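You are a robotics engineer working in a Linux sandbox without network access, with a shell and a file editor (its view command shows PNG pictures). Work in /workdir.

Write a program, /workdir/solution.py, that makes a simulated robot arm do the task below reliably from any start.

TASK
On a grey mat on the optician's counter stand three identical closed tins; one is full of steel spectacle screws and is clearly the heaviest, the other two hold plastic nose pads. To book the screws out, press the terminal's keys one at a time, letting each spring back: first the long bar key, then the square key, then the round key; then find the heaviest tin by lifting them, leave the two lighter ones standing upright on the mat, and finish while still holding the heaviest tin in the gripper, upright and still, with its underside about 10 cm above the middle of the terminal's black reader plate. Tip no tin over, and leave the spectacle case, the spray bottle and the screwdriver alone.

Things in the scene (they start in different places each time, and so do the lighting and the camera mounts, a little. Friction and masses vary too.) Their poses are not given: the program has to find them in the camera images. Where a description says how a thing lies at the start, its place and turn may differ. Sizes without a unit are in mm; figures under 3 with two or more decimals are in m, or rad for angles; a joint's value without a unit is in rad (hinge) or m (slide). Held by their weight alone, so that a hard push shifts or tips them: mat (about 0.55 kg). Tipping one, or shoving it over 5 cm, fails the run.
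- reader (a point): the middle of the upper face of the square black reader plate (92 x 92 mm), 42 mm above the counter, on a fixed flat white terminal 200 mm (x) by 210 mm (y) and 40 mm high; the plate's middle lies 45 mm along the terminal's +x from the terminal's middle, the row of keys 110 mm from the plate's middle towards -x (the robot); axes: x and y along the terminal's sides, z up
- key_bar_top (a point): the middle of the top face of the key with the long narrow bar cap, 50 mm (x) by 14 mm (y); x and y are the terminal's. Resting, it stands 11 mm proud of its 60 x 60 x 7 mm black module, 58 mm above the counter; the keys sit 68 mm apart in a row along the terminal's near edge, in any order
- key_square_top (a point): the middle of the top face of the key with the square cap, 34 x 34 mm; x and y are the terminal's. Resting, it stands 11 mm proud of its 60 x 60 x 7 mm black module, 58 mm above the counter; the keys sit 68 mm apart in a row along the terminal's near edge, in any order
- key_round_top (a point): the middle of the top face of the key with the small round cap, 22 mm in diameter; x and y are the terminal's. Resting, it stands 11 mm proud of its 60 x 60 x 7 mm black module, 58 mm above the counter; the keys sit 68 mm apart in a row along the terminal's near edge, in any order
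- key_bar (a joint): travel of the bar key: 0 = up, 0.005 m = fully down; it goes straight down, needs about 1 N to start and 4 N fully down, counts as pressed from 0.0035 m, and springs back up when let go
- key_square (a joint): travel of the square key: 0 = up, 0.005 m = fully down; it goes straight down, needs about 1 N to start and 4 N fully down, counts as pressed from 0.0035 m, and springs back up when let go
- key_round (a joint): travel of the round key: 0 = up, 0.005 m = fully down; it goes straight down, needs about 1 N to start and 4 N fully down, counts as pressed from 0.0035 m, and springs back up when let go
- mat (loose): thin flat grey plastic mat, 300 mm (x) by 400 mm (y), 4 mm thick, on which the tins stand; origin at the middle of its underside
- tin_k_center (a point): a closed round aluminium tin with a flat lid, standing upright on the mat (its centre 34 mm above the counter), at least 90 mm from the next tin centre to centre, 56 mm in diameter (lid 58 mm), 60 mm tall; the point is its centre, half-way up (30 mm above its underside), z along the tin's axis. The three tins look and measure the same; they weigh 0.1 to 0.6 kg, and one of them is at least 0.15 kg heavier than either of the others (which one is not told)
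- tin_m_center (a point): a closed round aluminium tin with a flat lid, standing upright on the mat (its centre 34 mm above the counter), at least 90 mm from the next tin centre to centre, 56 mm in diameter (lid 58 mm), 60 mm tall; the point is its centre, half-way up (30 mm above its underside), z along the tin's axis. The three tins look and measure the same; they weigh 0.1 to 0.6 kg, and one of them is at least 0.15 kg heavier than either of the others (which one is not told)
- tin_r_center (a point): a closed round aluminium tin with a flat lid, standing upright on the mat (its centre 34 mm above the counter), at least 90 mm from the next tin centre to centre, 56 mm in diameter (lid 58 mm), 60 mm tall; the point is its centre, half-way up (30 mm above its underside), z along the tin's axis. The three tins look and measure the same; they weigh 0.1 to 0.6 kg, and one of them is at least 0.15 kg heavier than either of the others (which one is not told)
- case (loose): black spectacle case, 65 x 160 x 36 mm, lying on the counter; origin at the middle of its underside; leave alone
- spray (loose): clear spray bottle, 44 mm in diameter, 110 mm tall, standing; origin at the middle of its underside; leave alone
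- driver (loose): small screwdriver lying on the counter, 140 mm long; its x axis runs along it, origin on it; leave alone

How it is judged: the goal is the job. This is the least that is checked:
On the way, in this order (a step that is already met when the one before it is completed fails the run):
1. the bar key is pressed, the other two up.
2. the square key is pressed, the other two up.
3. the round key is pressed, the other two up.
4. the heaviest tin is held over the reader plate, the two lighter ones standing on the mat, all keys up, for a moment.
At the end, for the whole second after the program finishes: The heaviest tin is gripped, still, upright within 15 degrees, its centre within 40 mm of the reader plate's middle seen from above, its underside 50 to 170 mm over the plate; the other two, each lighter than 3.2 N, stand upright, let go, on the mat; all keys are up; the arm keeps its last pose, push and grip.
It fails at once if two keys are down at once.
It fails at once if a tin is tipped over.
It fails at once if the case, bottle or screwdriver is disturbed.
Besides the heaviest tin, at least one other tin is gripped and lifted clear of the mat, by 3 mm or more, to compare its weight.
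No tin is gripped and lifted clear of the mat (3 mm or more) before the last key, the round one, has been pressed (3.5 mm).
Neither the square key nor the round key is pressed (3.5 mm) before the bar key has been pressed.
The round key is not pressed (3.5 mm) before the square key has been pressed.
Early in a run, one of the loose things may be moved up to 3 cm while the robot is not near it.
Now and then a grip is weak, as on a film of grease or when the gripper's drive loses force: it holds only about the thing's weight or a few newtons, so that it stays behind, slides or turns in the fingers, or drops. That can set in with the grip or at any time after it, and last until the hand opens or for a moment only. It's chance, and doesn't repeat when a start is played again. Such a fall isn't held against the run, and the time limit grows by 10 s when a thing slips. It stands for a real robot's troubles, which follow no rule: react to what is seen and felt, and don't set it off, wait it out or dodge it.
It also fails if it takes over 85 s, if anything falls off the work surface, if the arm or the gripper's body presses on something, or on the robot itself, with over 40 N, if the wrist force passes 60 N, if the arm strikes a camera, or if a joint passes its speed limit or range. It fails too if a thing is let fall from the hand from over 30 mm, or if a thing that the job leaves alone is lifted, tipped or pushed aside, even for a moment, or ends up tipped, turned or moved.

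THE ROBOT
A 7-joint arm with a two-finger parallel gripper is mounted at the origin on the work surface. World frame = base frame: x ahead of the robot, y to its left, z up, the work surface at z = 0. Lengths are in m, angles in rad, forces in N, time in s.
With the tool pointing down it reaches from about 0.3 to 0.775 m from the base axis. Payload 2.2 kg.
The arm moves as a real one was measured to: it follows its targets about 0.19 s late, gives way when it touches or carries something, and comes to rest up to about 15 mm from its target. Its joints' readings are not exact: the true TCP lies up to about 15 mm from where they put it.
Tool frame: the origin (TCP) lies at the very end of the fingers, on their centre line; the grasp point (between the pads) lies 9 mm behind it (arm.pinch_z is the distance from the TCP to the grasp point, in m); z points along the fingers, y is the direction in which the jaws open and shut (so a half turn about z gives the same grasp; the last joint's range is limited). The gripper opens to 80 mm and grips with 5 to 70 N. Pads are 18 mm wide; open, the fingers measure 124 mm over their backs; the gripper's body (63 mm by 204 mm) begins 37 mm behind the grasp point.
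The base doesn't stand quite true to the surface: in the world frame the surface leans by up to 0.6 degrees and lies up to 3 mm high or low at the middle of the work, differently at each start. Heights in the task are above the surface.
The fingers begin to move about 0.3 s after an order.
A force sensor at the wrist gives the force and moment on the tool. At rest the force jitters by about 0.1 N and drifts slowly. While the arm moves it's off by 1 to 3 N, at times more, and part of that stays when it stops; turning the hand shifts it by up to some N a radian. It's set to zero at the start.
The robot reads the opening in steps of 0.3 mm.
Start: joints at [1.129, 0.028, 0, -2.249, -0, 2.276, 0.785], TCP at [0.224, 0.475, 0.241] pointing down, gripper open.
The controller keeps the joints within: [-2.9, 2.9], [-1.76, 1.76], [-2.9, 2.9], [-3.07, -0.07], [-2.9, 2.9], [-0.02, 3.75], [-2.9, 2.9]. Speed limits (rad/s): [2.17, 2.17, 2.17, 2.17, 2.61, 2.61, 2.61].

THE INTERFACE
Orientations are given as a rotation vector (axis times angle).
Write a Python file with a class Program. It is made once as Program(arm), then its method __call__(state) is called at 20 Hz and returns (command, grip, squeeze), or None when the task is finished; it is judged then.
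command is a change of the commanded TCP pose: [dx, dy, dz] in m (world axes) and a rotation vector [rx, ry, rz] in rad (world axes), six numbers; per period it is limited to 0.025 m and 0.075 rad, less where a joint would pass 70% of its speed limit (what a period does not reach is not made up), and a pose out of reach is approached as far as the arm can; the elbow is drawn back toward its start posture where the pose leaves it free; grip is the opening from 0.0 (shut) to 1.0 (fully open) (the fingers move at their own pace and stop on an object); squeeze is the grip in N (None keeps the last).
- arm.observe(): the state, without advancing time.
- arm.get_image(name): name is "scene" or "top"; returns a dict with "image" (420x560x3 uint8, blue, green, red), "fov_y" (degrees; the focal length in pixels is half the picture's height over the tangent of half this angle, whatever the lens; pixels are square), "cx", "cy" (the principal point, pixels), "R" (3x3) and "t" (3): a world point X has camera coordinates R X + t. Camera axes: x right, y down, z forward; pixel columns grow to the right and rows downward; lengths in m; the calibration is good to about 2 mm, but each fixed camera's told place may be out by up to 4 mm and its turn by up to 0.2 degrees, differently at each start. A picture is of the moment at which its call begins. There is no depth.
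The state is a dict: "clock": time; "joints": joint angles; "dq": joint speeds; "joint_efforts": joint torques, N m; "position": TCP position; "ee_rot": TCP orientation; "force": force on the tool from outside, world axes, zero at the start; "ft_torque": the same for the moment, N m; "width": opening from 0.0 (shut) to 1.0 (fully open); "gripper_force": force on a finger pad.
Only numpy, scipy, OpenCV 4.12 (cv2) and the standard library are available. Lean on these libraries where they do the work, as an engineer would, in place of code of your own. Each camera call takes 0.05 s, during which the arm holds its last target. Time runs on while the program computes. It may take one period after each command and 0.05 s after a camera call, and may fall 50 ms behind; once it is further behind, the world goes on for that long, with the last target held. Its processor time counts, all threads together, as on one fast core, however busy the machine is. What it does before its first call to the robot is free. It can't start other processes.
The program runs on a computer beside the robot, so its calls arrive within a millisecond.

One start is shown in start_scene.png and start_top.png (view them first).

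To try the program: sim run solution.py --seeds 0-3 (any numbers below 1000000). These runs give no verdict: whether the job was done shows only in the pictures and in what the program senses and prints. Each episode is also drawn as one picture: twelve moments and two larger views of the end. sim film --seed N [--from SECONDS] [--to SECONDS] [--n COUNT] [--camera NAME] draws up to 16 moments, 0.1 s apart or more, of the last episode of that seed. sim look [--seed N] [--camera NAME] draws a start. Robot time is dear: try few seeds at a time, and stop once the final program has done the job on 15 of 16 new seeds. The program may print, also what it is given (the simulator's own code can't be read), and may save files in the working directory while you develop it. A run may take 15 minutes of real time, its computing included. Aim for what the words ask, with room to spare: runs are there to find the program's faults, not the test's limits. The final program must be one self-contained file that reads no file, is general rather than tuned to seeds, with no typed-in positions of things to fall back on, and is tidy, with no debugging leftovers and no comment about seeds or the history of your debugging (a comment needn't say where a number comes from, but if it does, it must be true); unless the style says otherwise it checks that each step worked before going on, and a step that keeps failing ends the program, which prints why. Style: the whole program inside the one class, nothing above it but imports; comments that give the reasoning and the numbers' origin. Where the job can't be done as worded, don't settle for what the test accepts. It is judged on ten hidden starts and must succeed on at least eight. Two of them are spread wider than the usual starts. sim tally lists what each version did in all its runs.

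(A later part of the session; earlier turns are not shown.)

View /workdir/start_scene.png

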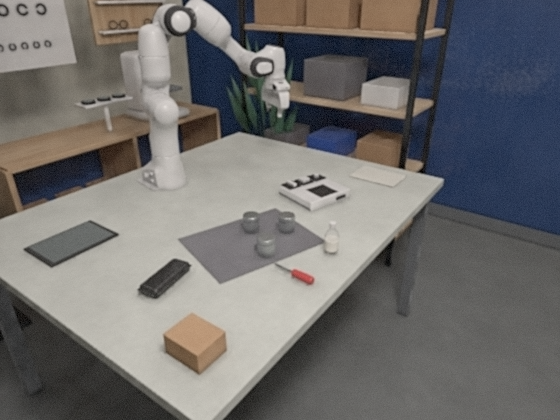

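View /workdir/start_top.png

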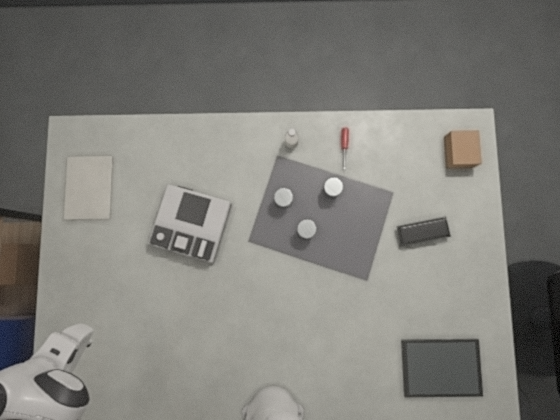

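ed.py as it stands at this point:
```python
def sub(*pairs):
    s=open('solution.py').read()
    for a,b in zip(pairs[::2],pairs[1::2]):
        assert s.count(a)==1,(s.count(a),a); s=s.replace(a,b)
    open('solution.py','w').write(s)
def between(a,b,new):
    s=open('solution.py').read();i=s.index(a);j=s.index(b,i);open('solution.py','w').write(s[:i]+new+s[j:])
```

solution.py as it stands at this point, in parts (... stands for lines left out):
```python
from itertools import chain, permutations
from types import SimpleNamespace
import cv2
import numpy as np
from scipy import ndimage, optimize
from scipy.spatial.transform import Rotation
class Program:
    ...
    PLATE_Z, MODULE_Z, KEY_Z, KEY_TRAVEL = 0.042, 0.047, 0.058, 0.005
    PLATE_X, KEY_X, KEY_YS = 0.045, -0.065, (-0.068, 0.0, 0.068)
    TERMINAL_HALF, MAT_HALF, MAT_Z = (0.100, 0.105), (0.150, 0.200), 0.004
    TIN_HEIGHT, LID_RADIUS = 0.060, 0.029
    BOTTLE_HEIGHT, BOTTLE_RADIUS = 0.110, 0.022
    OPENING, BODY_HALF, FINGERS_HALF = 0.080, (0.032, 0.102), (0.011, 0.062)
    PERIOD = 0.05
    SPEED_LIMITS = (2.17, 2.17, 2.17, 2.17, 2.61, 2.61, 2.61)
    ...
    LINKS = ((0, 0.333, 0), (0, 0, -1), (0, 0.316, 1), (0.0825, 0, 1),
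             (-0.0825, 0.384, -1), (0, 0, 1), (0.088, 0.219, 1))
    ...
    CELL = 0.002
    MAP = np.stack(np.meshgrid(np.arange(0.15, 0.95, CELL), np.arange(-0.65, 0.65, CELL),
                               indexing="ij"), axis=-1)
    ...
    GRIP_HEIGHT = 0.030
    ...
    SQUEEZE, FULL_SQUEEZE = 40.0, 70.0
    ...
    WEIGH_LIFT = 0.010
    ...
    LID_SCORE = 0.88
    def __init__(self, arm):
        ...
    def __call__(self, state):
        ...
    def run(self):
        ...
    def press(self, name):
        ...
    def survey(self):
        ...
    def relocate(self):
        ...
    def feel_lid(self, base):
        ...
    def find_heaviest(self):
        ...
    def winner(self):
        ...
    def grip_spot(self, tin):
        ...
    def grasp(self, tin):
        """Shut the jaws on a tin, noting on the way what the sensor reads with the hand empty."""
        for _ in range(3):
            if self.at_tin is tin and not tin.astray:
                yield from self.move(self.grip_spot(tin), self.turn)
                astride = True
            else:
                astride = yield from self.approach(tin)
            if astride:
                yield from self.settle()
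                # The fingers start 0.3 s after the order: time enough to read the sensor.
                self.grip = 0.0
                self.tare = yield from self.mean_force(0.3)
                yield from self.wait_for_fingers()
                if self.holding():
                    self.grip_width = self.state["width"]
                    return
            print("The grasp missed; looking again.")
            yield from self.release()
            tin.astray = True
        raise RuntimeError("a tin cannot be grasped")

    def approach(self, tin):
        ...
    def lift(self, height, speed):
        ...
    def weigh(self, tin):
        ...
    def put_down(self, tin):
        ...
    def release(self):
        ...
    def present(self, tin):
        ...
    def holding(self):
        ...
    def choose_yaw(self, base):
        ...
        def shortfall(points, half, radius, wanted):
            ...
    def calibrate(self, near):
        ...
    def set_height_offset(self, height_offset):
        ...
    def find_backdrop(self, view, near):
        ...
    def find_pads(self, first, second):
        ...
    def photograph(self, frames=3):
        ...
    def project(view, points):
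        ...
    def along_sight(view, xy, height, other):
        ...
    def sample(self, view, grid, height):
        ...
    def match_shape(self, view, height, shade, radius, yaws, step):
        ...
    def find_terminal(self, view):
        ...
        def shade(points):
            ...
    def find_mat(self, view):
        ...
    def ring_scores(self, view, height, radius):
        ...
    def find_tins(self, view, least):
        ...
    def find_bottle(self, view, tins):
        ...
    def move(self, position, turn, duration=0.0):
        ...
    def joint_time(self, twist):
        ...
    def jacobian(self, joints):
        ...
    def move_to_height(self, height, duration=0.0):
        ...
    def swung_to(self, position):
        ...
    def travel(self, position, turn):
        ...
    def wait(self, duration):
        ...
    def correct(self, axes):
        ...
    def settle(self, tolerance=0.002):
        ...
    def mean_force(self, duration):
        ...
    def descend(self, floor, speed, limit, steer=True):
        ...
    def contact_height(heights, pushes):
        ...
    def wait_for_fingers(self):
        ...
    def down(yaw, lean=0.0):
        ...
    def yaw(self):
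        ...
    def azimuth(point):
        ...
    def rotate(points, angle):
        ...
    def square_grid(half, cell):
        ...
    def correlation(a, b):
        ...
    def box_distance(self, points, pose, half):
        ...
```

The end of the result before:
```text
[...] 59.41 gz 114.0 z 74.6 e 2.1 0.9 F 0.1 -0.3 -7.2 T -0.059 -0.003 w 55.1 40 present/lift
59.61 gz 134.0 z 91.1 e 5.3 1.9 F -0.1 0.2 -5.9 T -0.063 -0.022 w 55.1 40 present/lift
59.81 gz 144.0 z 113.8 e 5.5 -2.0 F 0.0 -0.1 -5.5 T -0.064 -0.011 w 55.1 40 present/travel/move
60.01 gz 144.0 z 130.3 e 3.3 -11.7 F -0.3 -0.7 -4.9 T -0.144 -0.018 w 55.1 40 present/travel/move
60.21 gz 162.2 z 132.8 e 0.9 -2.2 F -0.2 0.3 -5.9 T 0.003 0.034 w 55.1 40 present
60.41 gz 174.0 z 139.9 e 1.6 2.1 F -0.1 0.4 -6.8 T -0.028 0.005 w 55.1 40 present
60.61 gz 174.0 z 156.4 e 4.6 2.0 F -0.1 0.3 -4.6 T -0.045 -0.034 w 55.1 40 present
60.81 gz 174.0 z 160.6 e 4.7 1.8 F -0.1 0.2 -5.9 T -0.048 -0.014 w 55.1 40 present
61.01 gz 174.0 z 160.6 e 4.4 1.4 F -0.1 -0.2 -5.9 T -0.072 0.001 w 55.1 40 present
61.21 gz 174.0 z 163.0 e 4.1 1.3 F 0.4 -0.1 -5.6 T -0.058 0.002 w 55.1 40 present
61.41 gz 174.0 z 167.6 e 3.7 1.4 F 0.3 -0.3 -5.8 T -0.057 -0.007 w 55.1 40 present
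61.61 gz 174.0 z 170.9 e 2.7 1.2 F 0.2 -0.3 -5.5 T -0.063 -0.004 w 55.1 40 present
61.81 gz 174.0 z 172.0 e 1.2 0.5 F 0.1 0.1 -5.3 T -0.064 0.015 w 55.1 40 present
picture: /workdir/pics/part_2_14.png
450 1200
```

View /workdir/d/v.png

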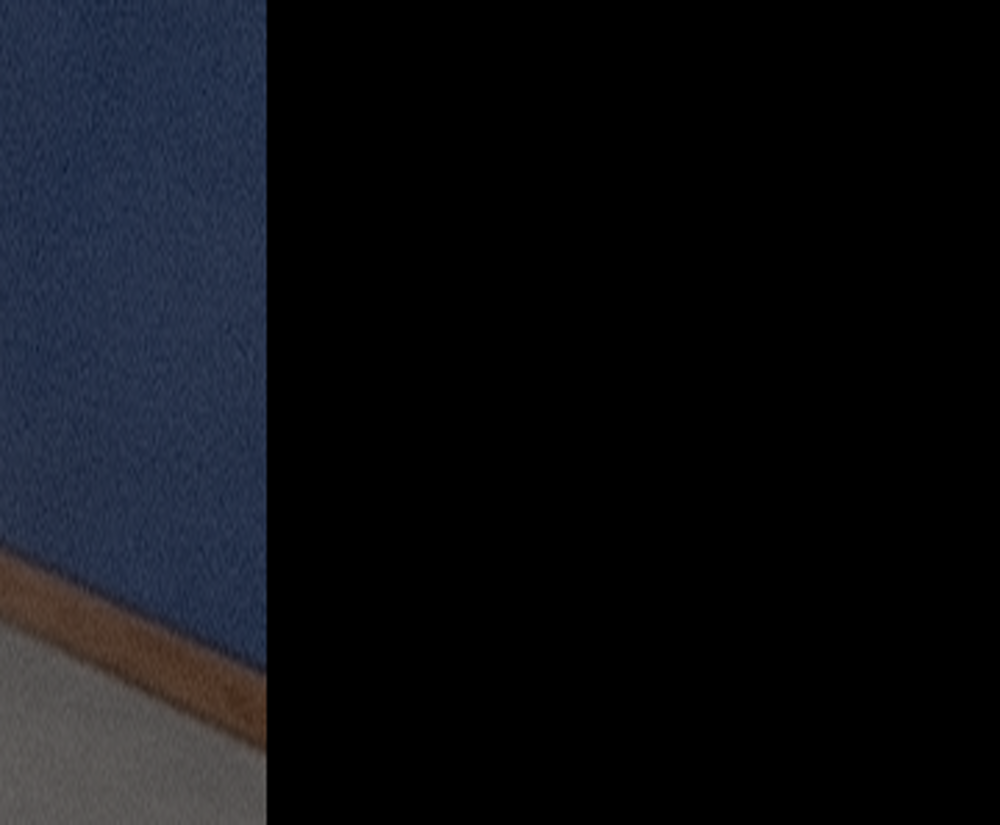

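```bash
cd /workdir; python3 - <<'E'
from ed import *
sub('''                yield from self.move(self.grip_spot(tin), self.turn)
''','''                # The jaws are around it already: adopt its place without moving sideways.
                spot = self.grip_spot(tin)
                self.trim[:2] += self.goal[:2] - spot[:2]
                self.goal[:2] = spot[:2]
                yield from self.move_to_height(spot[2])
''')
E
sed -n 1,345p solution.py; awk 'length>102' solution.py
```

```bash
cd /workdir; cat > fin.sh <<'E'
sim run solution.py --seeds $1 > d/fin_$1.txt; grep -v -e drawn -e printed: d/fin_$1.txt | sed -e 's/ *The \(.*\) key went down \(.*\) mm and is released./\1 \2/' -e 's/ *A tin weighs//' -e 's/ *peaks.*: {/{/' -e 's/, [0-9.]* s of it.*/)/' -e 's/ *Done.*/Done/' | tr '\n' ' ' | sed 's/seed /\nseed /g'; echo
E
sh fin.sh 100-103; sh fin.sh 104-107
```

```text
from itertools import chain, permutations
from types import SimpleNamespace

import cv2
import numpy as np
from scipy import ndimage, optimize
from scipy.spatial.transform import Rotation


class Program:
    """Press bar, square and round; weigh the three tins; hold the heaviest over the reader.

    The top camera finds the things. The joints may misplace the TCP by 15 mm, more than the
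    11 mm by which the open jaws clear a lid, so at the terminal and again at the mat the
    finger pads are shown to that same camera, and heights are taken by touch.
    The job is one generator that yields a command per period.
    """

    # Sizes from the task, in m.
    PLATE_Z, MODULE_Z, KEY_Z, KEY_TRAVEL = 0.042, 0.047, 0.058, 0.005
    PLATE_X, KEY_X, KEY_YS = 0.045, -0.065, (-0.068, 0.0, 0.068)
    TERMINAL_HALF, MAT_HALF, MAT_Z = (0.100, 0.105), (0.150, 0.200), 0.004
    TIN_HEIGHT, LID_RADIUS = 0.060, 0.029
    BOTTLE_HEIGHT, BOTTLE_RADIUS = 0.110, 0.022
    OPENING, BODY_HALF, FINGERS_HALF = 0.080, (0.032, 0.102), (0.011, 0.062)
    PERIOD = 0.05
    SPEED_LIMITS = (2.17, 2.17, 2.17, 2.17, 2.61, 2.61, 2.61)
    # The Franka Panda's published links (a, d, twist in quarter turns); used only to time moves.
    LINKS = ((0, 0.333, 0), (0, 0, -1), (0, 0.316, 1), (0.0825, 0, 1),
             (-0.0825, 0.384, -1), (0, 0, 1), (0.088, 0.219, 1))

    # The map of the counter covers the arm's reach; its cells are finer than a pixel (3 mm).
    CELL = 0.002
    MAP = np.stack(np.meshgrid(np.arange(0.15, 0.95, CELL), np.arange(-0.65, 0.65, CELL),
                               indexing="ij"), axis=-1)

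    # Fingertips 30 mm above a tin's underside: the pads hold it above its centre, so it hangs
    # upright, and the gripper's body (46 mm behind the tips) clears the lid by 16 mm.
    GRIP_HEIGHT = 0.030
    # Two pads at 40 N carry 0.6 kg four times over at a friction coefficient of 0.3.
    # The gripper's full force is the first answer to a grip that gives way.
    SQUEEZE, FULL_SQUEEZE = 40.0, 70.0
    # With the arm's overrun nearly 20 mm: well clear of the mat, yet a harmless fall.
    WEIGH_LIFT = 0.010
    # Share of a circle that must show as an edge to count as a lid. In sample pictures lids
    # scored 0.97 and more, other things on the counter 0.75 at most.
    LID_SCORE = 0.88

    def __init__(self, arm):
        self.arm = arm
        self.state = arm.observe()
        self.goal = self.state["position"].copy()   # where the joints should put the TCP
        self.trim = np.zeros(3)                     # added to it against friction and sag
        self.turn = Rotation.from_rotvec(self.state["ee_rot"])
        self.sent = (self.goal.copy(), self.turn)
        self.offset = np.zeros(3)                   # TCP by the joints minus TCP among the things
        self.grip = 1.0
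        self.grip_width = None                      # the opening at which a tin was gripped
        self.slipped = False                        # whether that grip has given way since
        self.at_tin = None                          # the tin that the hand last went down to
        self.job = self.run()

    def __call__(self, state):
        self.state = state
        if self.grip_width is not None:
            # A firm grip keeps its force, and its opening within one 0.3 mm step of the reading.
            shift = abs(state["width"] - self.grip_width) * self.OPENING
            if state["gripper_force"] < 0.7 * self.SQUEEZE or shift > 0.0004:
                self.slipped = True
        try:
            next(self.job)
        except StopIteration:
            return None
        except RuntimeError as reason:
            print(f"Stopped: {reason}")
            return None
        target = self.goal + self.trim
        command = np.r_[target - self.sent[0], (self.turn * self.sent[1].inv()).as_rotvec()]
        self.sent = (target, self.turn)
        return command, self.grip, self.FULL_SQUEEZE if self.slipped else self.SQUEEZE

    # ---------------------------------------------------------------- the job

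    def run(self):
        self.find_terminal(self.photograph())
        yield from self.calibrate(np.mean(list(self.keys.values()), axis=0))
        for name in ("bar", "square", "round"):
            yield from self.press(name)
        self.terminal_offset = self.offset.copy()

        # The loose things are located only now, as one of them may be moved early on.
        places = yield from self.survey()
        # A tin's base is the middle of its underside; astray, that place is in doubt.
        self.tins = [SimpleNamespace(base=place, weight=None, astray=False) for place in places]
        # The farthest first, so that the weighing ends near the reader.
        self.tins.sort(key=lambda tin: -np.linalg.norm(tin.base[:2] - self.reader))
        middle = np.mean(places, axis=0)
        yield from self.feel_lid(min(places, key=lambda place: np.linalg.norm(place - middle)))
        yield from self.calibrate(middle[:2])
        self.mat_offset = self.offset.copy()

        tin = yield from self.find_heaviest()
        for _ in range(4):
            if not self.holding():
                yield from self.grasp(tin)
            if (yield from self.present(tin)):
                print("Done: the heaviest tin is held over the reader.")
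                return
        raise RuntimeError("the heaviest tin keeps slipping from the hand")

    def press(self, name):
        """Push one key to its stop with the shut fingertips and let it spring back."""
        # A missed cap shows as a contact without travel; then try half a fingertip aside.
        for aside in ((0, 0), (0, 0.008), (0, -0.008), (0.008, 0), (-0.008, 0)):
            top = np.r_[self.keys[name] + self.rotate(aside, self.terminal[2]), self.KEY_Z]
            yield from self.move(top + self.offset + [0, 0, 0.022], self.down(self.yaw()))
            yield from self.settle(0.003)
            # 7 N: the 4 N of a key fully down plus the sensor's 3 N of error in motion.
            heights, pushes = yield from self.descend(self.goal[2] - 0.055, 0.025, 7.0)
            travel = self.contact_height(heights, pushes) - heights[-1]
            pressed = pushes[-1] > 7.0 and travel > 0.003
            if pressed:
                self.set_height_offset(heights[-1] - (self.KEY_Z - self.KEY_TRAVEL))
            loaded = self.state["force"][2]
            yield from self.move_to_height(self.KEY_Z + self.offset[2] + 0.022)
            yield from self.wait(0.15)
            if pressed and loaded - self.state["force"][2] > 4.0:
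                print(f"The {name} key went down {1000 * travel:.1f} mm and is released.")
                return
        raise RuntimeError(f"the {name} key does not go down")

    def survey(self):
        """Locate mat, bottle and tins; if the arm hides a tin, move aside and look again."""
        # With the arm out of the picture, a less perfect circle can be trusted.
        for least in (self.LID_SCORE, 0.8, 0.76):
            view = self.photograph()
            self.find_mat(view)
            places = self.find_tins(view, least)
            if len(places) == 3:
                self.find_bottle(view, places)
                return places
            # Swinging 0.7 rad to the left takes the arm some 0.3 m aside.
            heading = min(self.azimuth(self.goal) + 0.7, 1.5)
            yield from self.move_to_height(max(self.goal[2], self.BOTTLE_HEIGHT + 0.04))
            aside = np.r_[self.rotate((0.48, 0), heading), 0.2]
            yield from self.move(aside, self.swung_to(aside))
            yield from self.wait(0.2)
        raise RuntimeError("three upright tins are not to be seen")

    def relocate(self):
        """Find the tins anew; they keep their identities by the smallest total shift."""
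        places = yield from self.survey()
        known = np.array([tin.base for tin in self.tins])
        order = min(permutations(places),
                    key=lambda p: np.sqrt(np.linalg.norm(p - known, axis=1)).sum())
        for tin, place in zip(self.tins, order):
            tin.base, tin.astray = place, False

    def feel_lid(self, base):
        """Take the height at the mat, where lean and joint errors differ from the terminal's."""
        lid = base + self.offset + [0, 0, self.TIN_HEIGHT]
        yield from self.move_to_height(max(self.goal[2], lid[2] + 0.035))
        yield from self.travel(lid + [0, 0, 0.022], self.down(self.choose_yaw(base)))
        yield from self.settle(0.004)
        heights, pushes = yield from self.descend(lid[2] - 0.025, 0.025, 3.0)
        if pushes[-1] < 3.0:
            raise RuntimeError("no lid is felt where one was seen")
        self.set_height_offset(heights[-1] - base[2] - self.TIN_HEIGHT)

    def find_heaviest(self):
        """Weigh all three. The last one stays in the hand if it is the winner."""
        for _ in range(8):
            tin = next(tin for tin in self.tins if tin.weight is None)
            yield from self.grasp(tin)
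            yield from self.weigh(tin)
            if self.winner() is tin:
                return tin
            hung = yield from self.put_down(tin)
            if tin.weight is None or not hung:
                print("The tin slipped, so its weight does not count.")
                tin.weight = None
            if self.winner():
                return self.winner()
            if all(tin.weight is not None for tin in self.tins):
                for tin in sorted(self.tins, key=lambda tin: tin.weight)[1:]:
                    tin.weight = None
        raise RuntimeError("no tin weighs in as clearly the heaviest")

    def winner(self):
        """The tin that leads by over half the promised 0.15 kg (1.47 N), if there is one."""
        if any(tin.weight is None for tin in self.tins):
            return None
        second, first = sorted(self.tins, key=lambda tin: tin.weight)[1:]
        return first if first.weight - second.weight > 0.8 else None

    def grip_spot(self, tin):
        return tin.base + self.offset + [0, 0, self.GRIP_HEIGHT]

    def grasp(self, tin):
        """Shut the jaws on a tin, noting on the way what the sensor reads with the hand empty."""
        for _ in range(3):
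            if self.at_tin is tin and not tin.astray:
                # The jaws are around it already: adopt its place without moving sideways.
                spot = self.grip_spot(tin)
                self.trim[:2] += self.goal[:2] - spot[:2]
                self.goal[:2] = spot[:2]
                yield from self.move_to_height(spot[2])
                astride = True
            else:
                astride = yield from self.approach(tin)
            if astride:
                yield from self.settle()
                # The fingers start 0.3 s after the order: time enough to read the sensor.
                self.grip = 0.0
                self.tare = yield from self.mean_force(0.3)
                yield from self.wait_for_fingers()
                if self.holding():
                    self.grip_width = self.state["width"]
                    return
            print("The grasp missed; looking again.")
            yield from self.release()
            tin.astray = True
        raise RuntimeError("a tin cannot be grasped")

    def approach(self, tin):
        """Bring the open jaws down around a tin. False if a finger lands on something."""
        if self.at_tin is not None:
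            # Starting up, friction lets the hand drift up to 10 mm outwards: rise slanting inwards.
            inwards = self.rotate((-0.007, 0), self.azimuth(self.goal))
            clear = max(self.grip_spot(self.at_tin)[2] + self.TIN_HEIGHT + 0.010, self.goal[2])
            yield from self.move(np.r_[self.goal[:2] + inwards, clear], self.turn)
            yield from self.wait(0.15)
        for place in self.find_tins(self.photograph(1), self.LID_SCORE):
            if np.linalg.norm(place - tin.base) < 0.035:   # nearer than any other tin can be
                tin.base, tin.astray = place, False
        if tin.astray:
            yield from self.relocate()
        self.at_tin = tin
        self.offset = self.terminal_offset if tin.base[2] > self.MAT_Z else self.mat_offset
        lid = tin.base + self.offset + [0, 0, self.TIN_HEIGHT]
        yield from self.travel(lid + [0, 0, 0.035], self.down(self.choose_yaw(tin.base)))
        # Joint friction pulls the hand some 5 mm aside as it starts down, so it starts down
        # first and is centred afterwards, just above the lid.
        yield from self.move_to_height(lid[2] + 0.011, 0.5)
        yield from self.settle()
        _, pushes = yield from self.descend(self.grip_spot(tin)[2], 0.05, 5.0)
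        return pushes[-1] < 5.0

    def lift(self, height, speed):
        """Raise the tin to a height by the joints (friction and load swallow the first 10 to
        20 mm of the command). A tin that slips is taken no higher."""
        while self.state["position"][2] < height and not self.slipped:
            if self.goal[2] > height + 0.07:
                raise RuntimeError("the arm does not lift the tin")
            self.goal[2] += speed * self.PERIOD
            yield

    def weigh(self, tin):
        """A short slow lift, with no turn, so that the sensor's zero stays where it was read."""
        yield from self.lift(self.state["position"][2] + self.WEIGH_LIFT, 0.04)
        readings = []
        while len(readings) < 20 and not self.slipped:
            yield
            readings.append(self.state["force"][2])
        if not self.slipped:
            weight = self.tare - np.mean(readings[10:])   # the arm needs 0.5 s to come to rest
            print(f"A tin weighs {weight:.2f} N.")
            # The lightest possible tin weighs 0.98 N; a third of that means none is hanging.
            tin.weight = weight if weight > 0.33 else None

    def put_down(self, tin):
        """Lower the tin until it stands and let go. True if it had really hung in the air."""
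        spot = self.grip_spot(tin)
        hung, tin.astray = False, True
        if self.holding():
            # Hurry as far as a tin that has slid to the fingertips, and sags 12 mm, is in the air.
            near = spot + [0, 0, self.GRIP_HEIGHT + 0.012]
            if self.goal[2] > near[2]:
                yield from self.move(near, self.turn)
            # No steering: going down, friction undoes the drift that it caused going up.
            load = max(self.tare - self.state["force"][2], 0.0)
            heights, pushes = yield from self.descend(spot[2] - 0.015, 0.03, load + 1.0, steer=False)
            hung = heights[0] - self.contact_height(heights, pushes) > 0.005
            # Landing within 6 mm of its proper height, it has hardly slid or turned and stands
            # between the jaws; otherwise the camera must find it before the next grasp.
            if self.holding() and abs(heights[-1] - spot[2]) < 0.006:
                tin.base = np.r_[(self.state["position"] - self.offset)[:2], tin.base[2]]
                tin.astray = False
        yield from self.release()
        return hung

    def release(self):
        self.grip, self.grip_width, self.slipped = 1.0, None, False
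        for _ in self.wait(3.0):
            if self.state["width"] > 0.97:
                return
            yield
        raise RuntimeError("the hand does not open")

    def present(self, tin):
        """Carry the tin to 10 cm over the reader. False if the grip gave way: the tin may have
        turned then, so it is stood down where it came from, or on the plate, for a fresh grip."""
        # With the arm's overrun its underside travels some 30 mm above the other lids.
        lids = self.MAT_Z + self.TIN_HEIGHT + self.offset[2]
        yield from self.lift(lids + self.GRIP_HEIGHT + 0.010, 0.10)
        if not self.slipped:
            self.offset = self.terminal_offset
            tin.base = self.rest
            final = np.r_[self.reader, self.PLATE_Z + 0.100 + self.GRIP_HEIGHT] + self.offset
            yield from self.travel(np.r_[final[:2], self.goal[2]], self.swung_to(final))
            for _ in chain(self.move_to_height(final[2]), self.settle(0.004), self.wait(0.4)):
                if self.slipped:
                    break
                yield
        if self.holding() and not self.slipped:
            return True
        print("The grip gave way; taking the tin afresh.")
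        yield from self.put_down(tin)
        return False

    def holding(self):
        """The jaws are told to shut, but stand about a tin's width (56 mm) apart."""
        return self.grip == 0.0 and 0.050 < self.state["width"] * self.OPENING < 0.062

    def choose_yaw(self, base):
        """Turn the jaws away from the other tins, and the hand's body away from the bottle."""
        # Over half a turn, so every jaw direction is there; the last joint stays within 1.9 rad.
        yaws = self.azimuth(base) + np.linspace(-0.8, 2.6, 69)

        def shortfall(points, half, radius, wanted):
            gaps = [self.box_distance(points, (*base[:2], yaw), half).min() for yaw in yaws]
            return (np.maximum(wanted + radius - np.array(gaps), 0.0) / wanted) ** 2

        cost = 2 * shortfall(self.bottle, self.BODY_HALF, self.BOTTLE_RADIUS, 0.04)
        for other in self.tins:
            if np.linalg.norm(other.base - base) > self.LID_RADIUS:
                cost += shortfall(other.base[:2], self.FINGERS_HALF, self.LID_RADIUS, 0.025)
        # Case and screwdriver lie around the mat, so the fingers had best stay over it.
        for side in (-1, 1):
            tips = [base[:2] + self.rotate((0, side * self.FINGERS_HALF[1]), yaw) for yaw in yaws]
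            cost += 5 * np.clip(self.box_distance(np.array(tips), self.mat, self.MAT_HALF), 0, 0.03)
        # Other things being equal, turn little.
        return yaws[np.argmin(cost + 0.03 * np.abs(yaws - self.yaw()))]

    # ---------------------------------------------------------------- hand-eye offset
        plan = cv2.copyMakeBorder(plan, *[half] * 4, cv2.BORDER_CONSTANT, value=float(np.median(plan)))
            lambda points: np.clip(self.box_distance(points, (0, 0, 0), self.MAT_HALF) / 0.006, -1, 1),
```

```text

seed 100: ran (67.43 s) {'wrist_N': 10.53, 'joint_speed': 0.53} bar 5.4 square 6.2 round 6.0  1.87 N.     The tin slipped, so its weight does not count.  5.23 N.  1.62 N. Done 
seed 101: ran (65.42 s) {'wrist_N': 10.38, 'joint_speed': 0.52} bar 5.9 square 5.7 round 5.5  5.61 N.  2.45 N.  1.90 N. Done 
seed 102: ran (67.32 s) {'wrist_N': 10.45, 'joint_speed': 0.54} bar 5.9 square 5.0 round 4.8  4.74 N.  2.51 N.  2.42 N. Done 
seed 103: ran (60.14 s) {'wrist_N': 10.51, 'joint_speed': 0.53} bar 5.9 square 5.3 round 6.0  1.77 N.     The tin slipped, so its weight does not count.  1.53 N.  5.05 N. Done 4 run 

seed 104: ran (66.17 s) {'wrist_N': 10.38, 'joint_speed': 0.55} bar 5.9 square 5.4 round 5.3  4.98 N.  2.31 N.  1.75 N. Done 
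seed 105: ran (58.08 s) {'wrist_N': 10.93, 'joint_speed': 0.53} bar 5.8 square 5.6 round 5.3  1.88 N.  1.99 N.  5.23 N. Done 
seed 106: ran (66.0 s) {'wrist_N': 10.63, 'joint_speed': 0.51} bar 6.5 square 5.4 round 5.0  5.20 N.  2.27 N.  2.36 N. Done 
seed 107: ran (57.2 s) {'wrist_N': 10.39, 'joint_speed': 0.54} bar 6.5 square 7.2 round 5.9  1.58 N.  1.36 N.  4.74 N. Done 4 run
```

```bash
cd /workdir; sh fin.sh 108-111; sh fin.sh 112-115; sim tally | tail -2; python3 - <<'E'
import cv2,glob,numpy as np
T=[];S=[]
for s in range(100,116):
    i=cv2.imread(glob.glob(f'pics/film_*_{s}.png')[0])
    T.append(cv2.resize(i[780:1050,90:520],(480,300),interpolation=2));S.append(cv2.resize(i[780:1000,740:1020],(480,377),interpolation=2))
for n,L in(('t',T),('s',S)): cv2.imwrite(f'd/e{n}.png',np.vstack([np.hstack(L[i:i+4]) for i in range(0,16,4)]))
E
```

View /workdir/d/es.png

View /workdir/d/et.png

```text

seed 108: ran (67.9 s) {'wrist_N': 11.04, 'joint_speed': 0.53} bar 5.4 square 5.6 round 5.3  1.79 N.  4.61 N.  1.50 N.     The grip gave way; taking the tin afresh. Done 
seed 109: ran (85.83 s) {'wrist_N': 9.9, 'joint_speed': 0.53} bar 6.0 square 5.9 round 5.8  4.46 N.  1.65 N.     The tin slipped, so its weight does not count.     The tin slipped, so its weight does not count.     The tin slipped, so its weight does not count.  1.88 N. Done 
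seed 110: ran (61.82 s) {'wrist_N': 10.75, 'joint_speed': 0.55} bar 6.1 square 5.5 round 5.9  1.33 N.  5.53 N.  1.61 N. Done 
seed 111: ran (63.59 s) {'wrist_N': 10.58, 'joint_speed': 0.52} bar 5.8 square 5.7 round 5.4  4.39 N.  1.87 N.  1.54 N. Done 4 run 

seed 112: ran (56.83 s) {'wrist_N': 10.84, 'joint_speed': 0.53} bar 5.8 square 5.7 round 6.1  1.48 N.  2.82 N.  5.33 N. Done 
seed 113: ran (72.88 s) {'wrist_N': 10.01, 'joint_speed': 0.53} bar 5.5 square 6.2 round 6.2  5.28 N.     The tin slipped, so its weight does not count.  1.78 N.     The tin slipped, so its weight does not count.  2.38 N. Done 
seed 114: ran (63.62 s) {'wrist_N': 11.99, 'joint_speed': 0.54} bar 6.1 square 5.4 round 5.7  2.15 N.     The tin slipped, so its weight does not count.     The tin slipped, so its weight does not count.  1.63 N.  4.23 N. Done 
seed 115: ran (55.39 s) {'wrist_N': 10.72, 'joint_speed': 0.52} bar 6.0 square 5.9 round 5.7  1.57 N.  1.86 N.  5.29 N. Done 4 run 
version 15, dev.py: 2 runs, on seeds 10,12; peak wrist force 11 N, highest fall 0 mm, largest shift of a thing to be left alone 0 mm
version 16, solution.py as it stands: 16 runs, on seeds 100-115; peak wrist force 12 N, highest fall 0 mm, largest shift of a thing to be left alone 0 mm
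```

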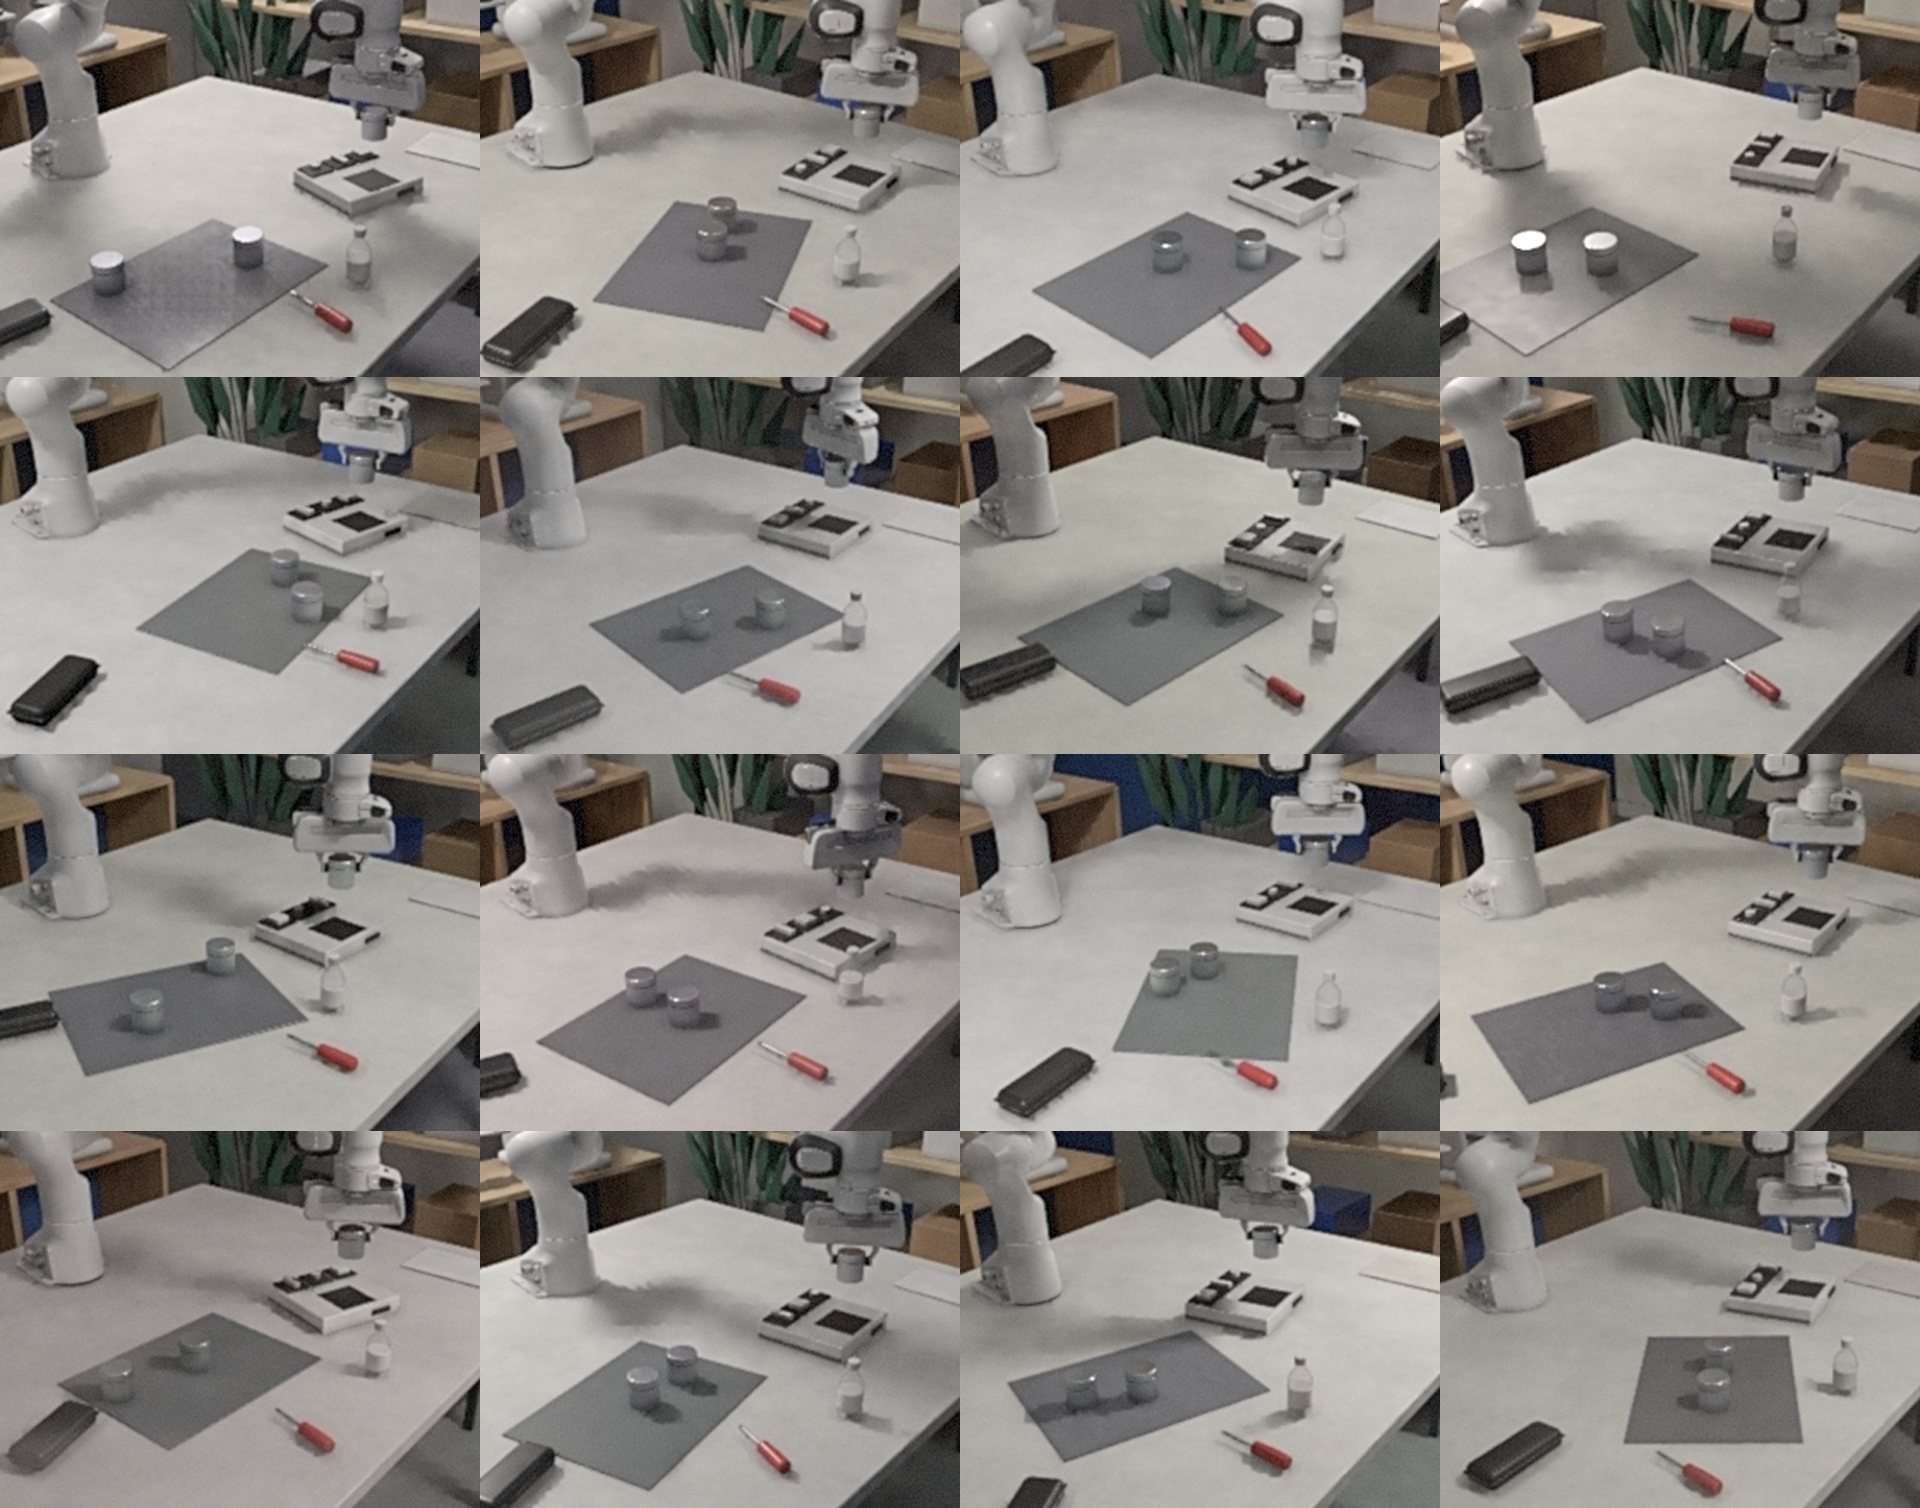

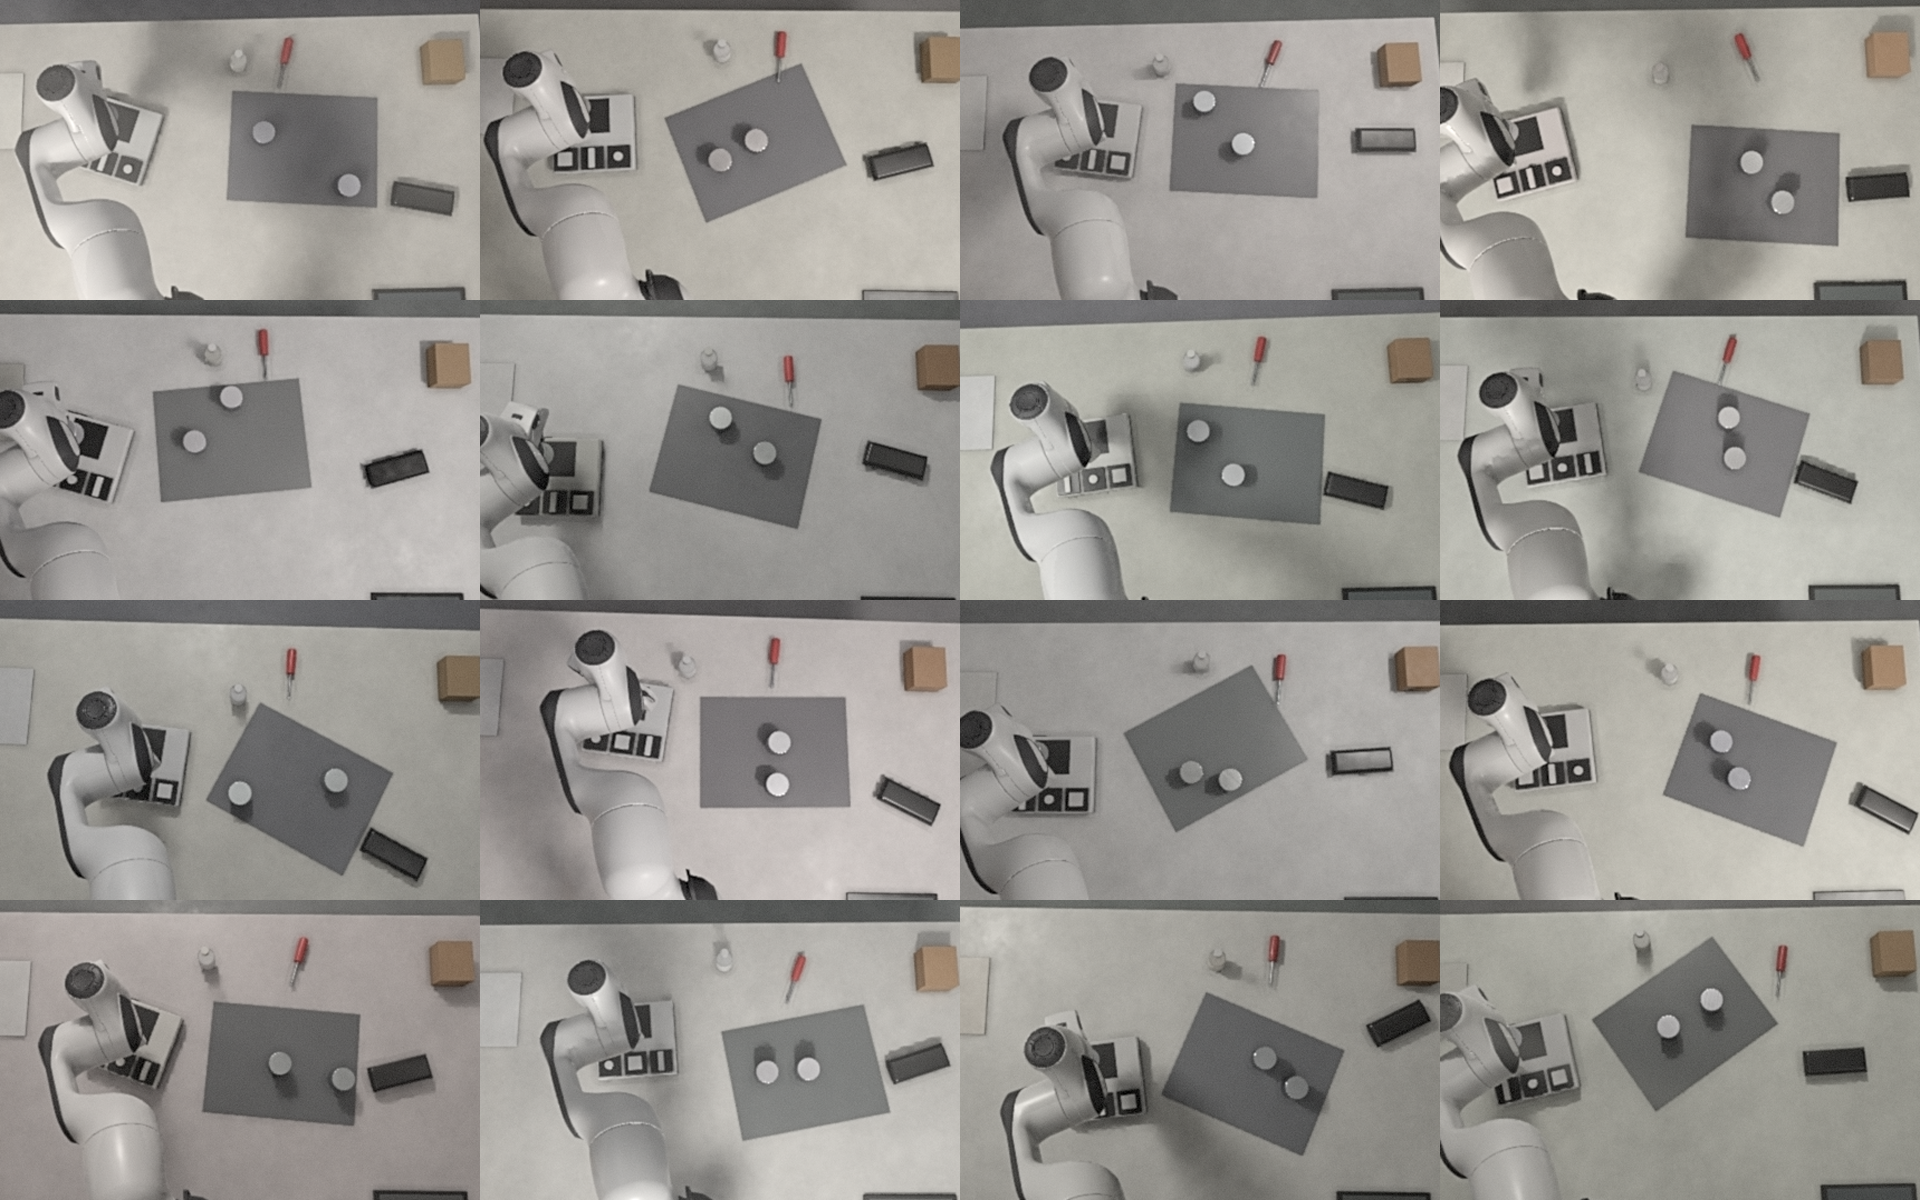

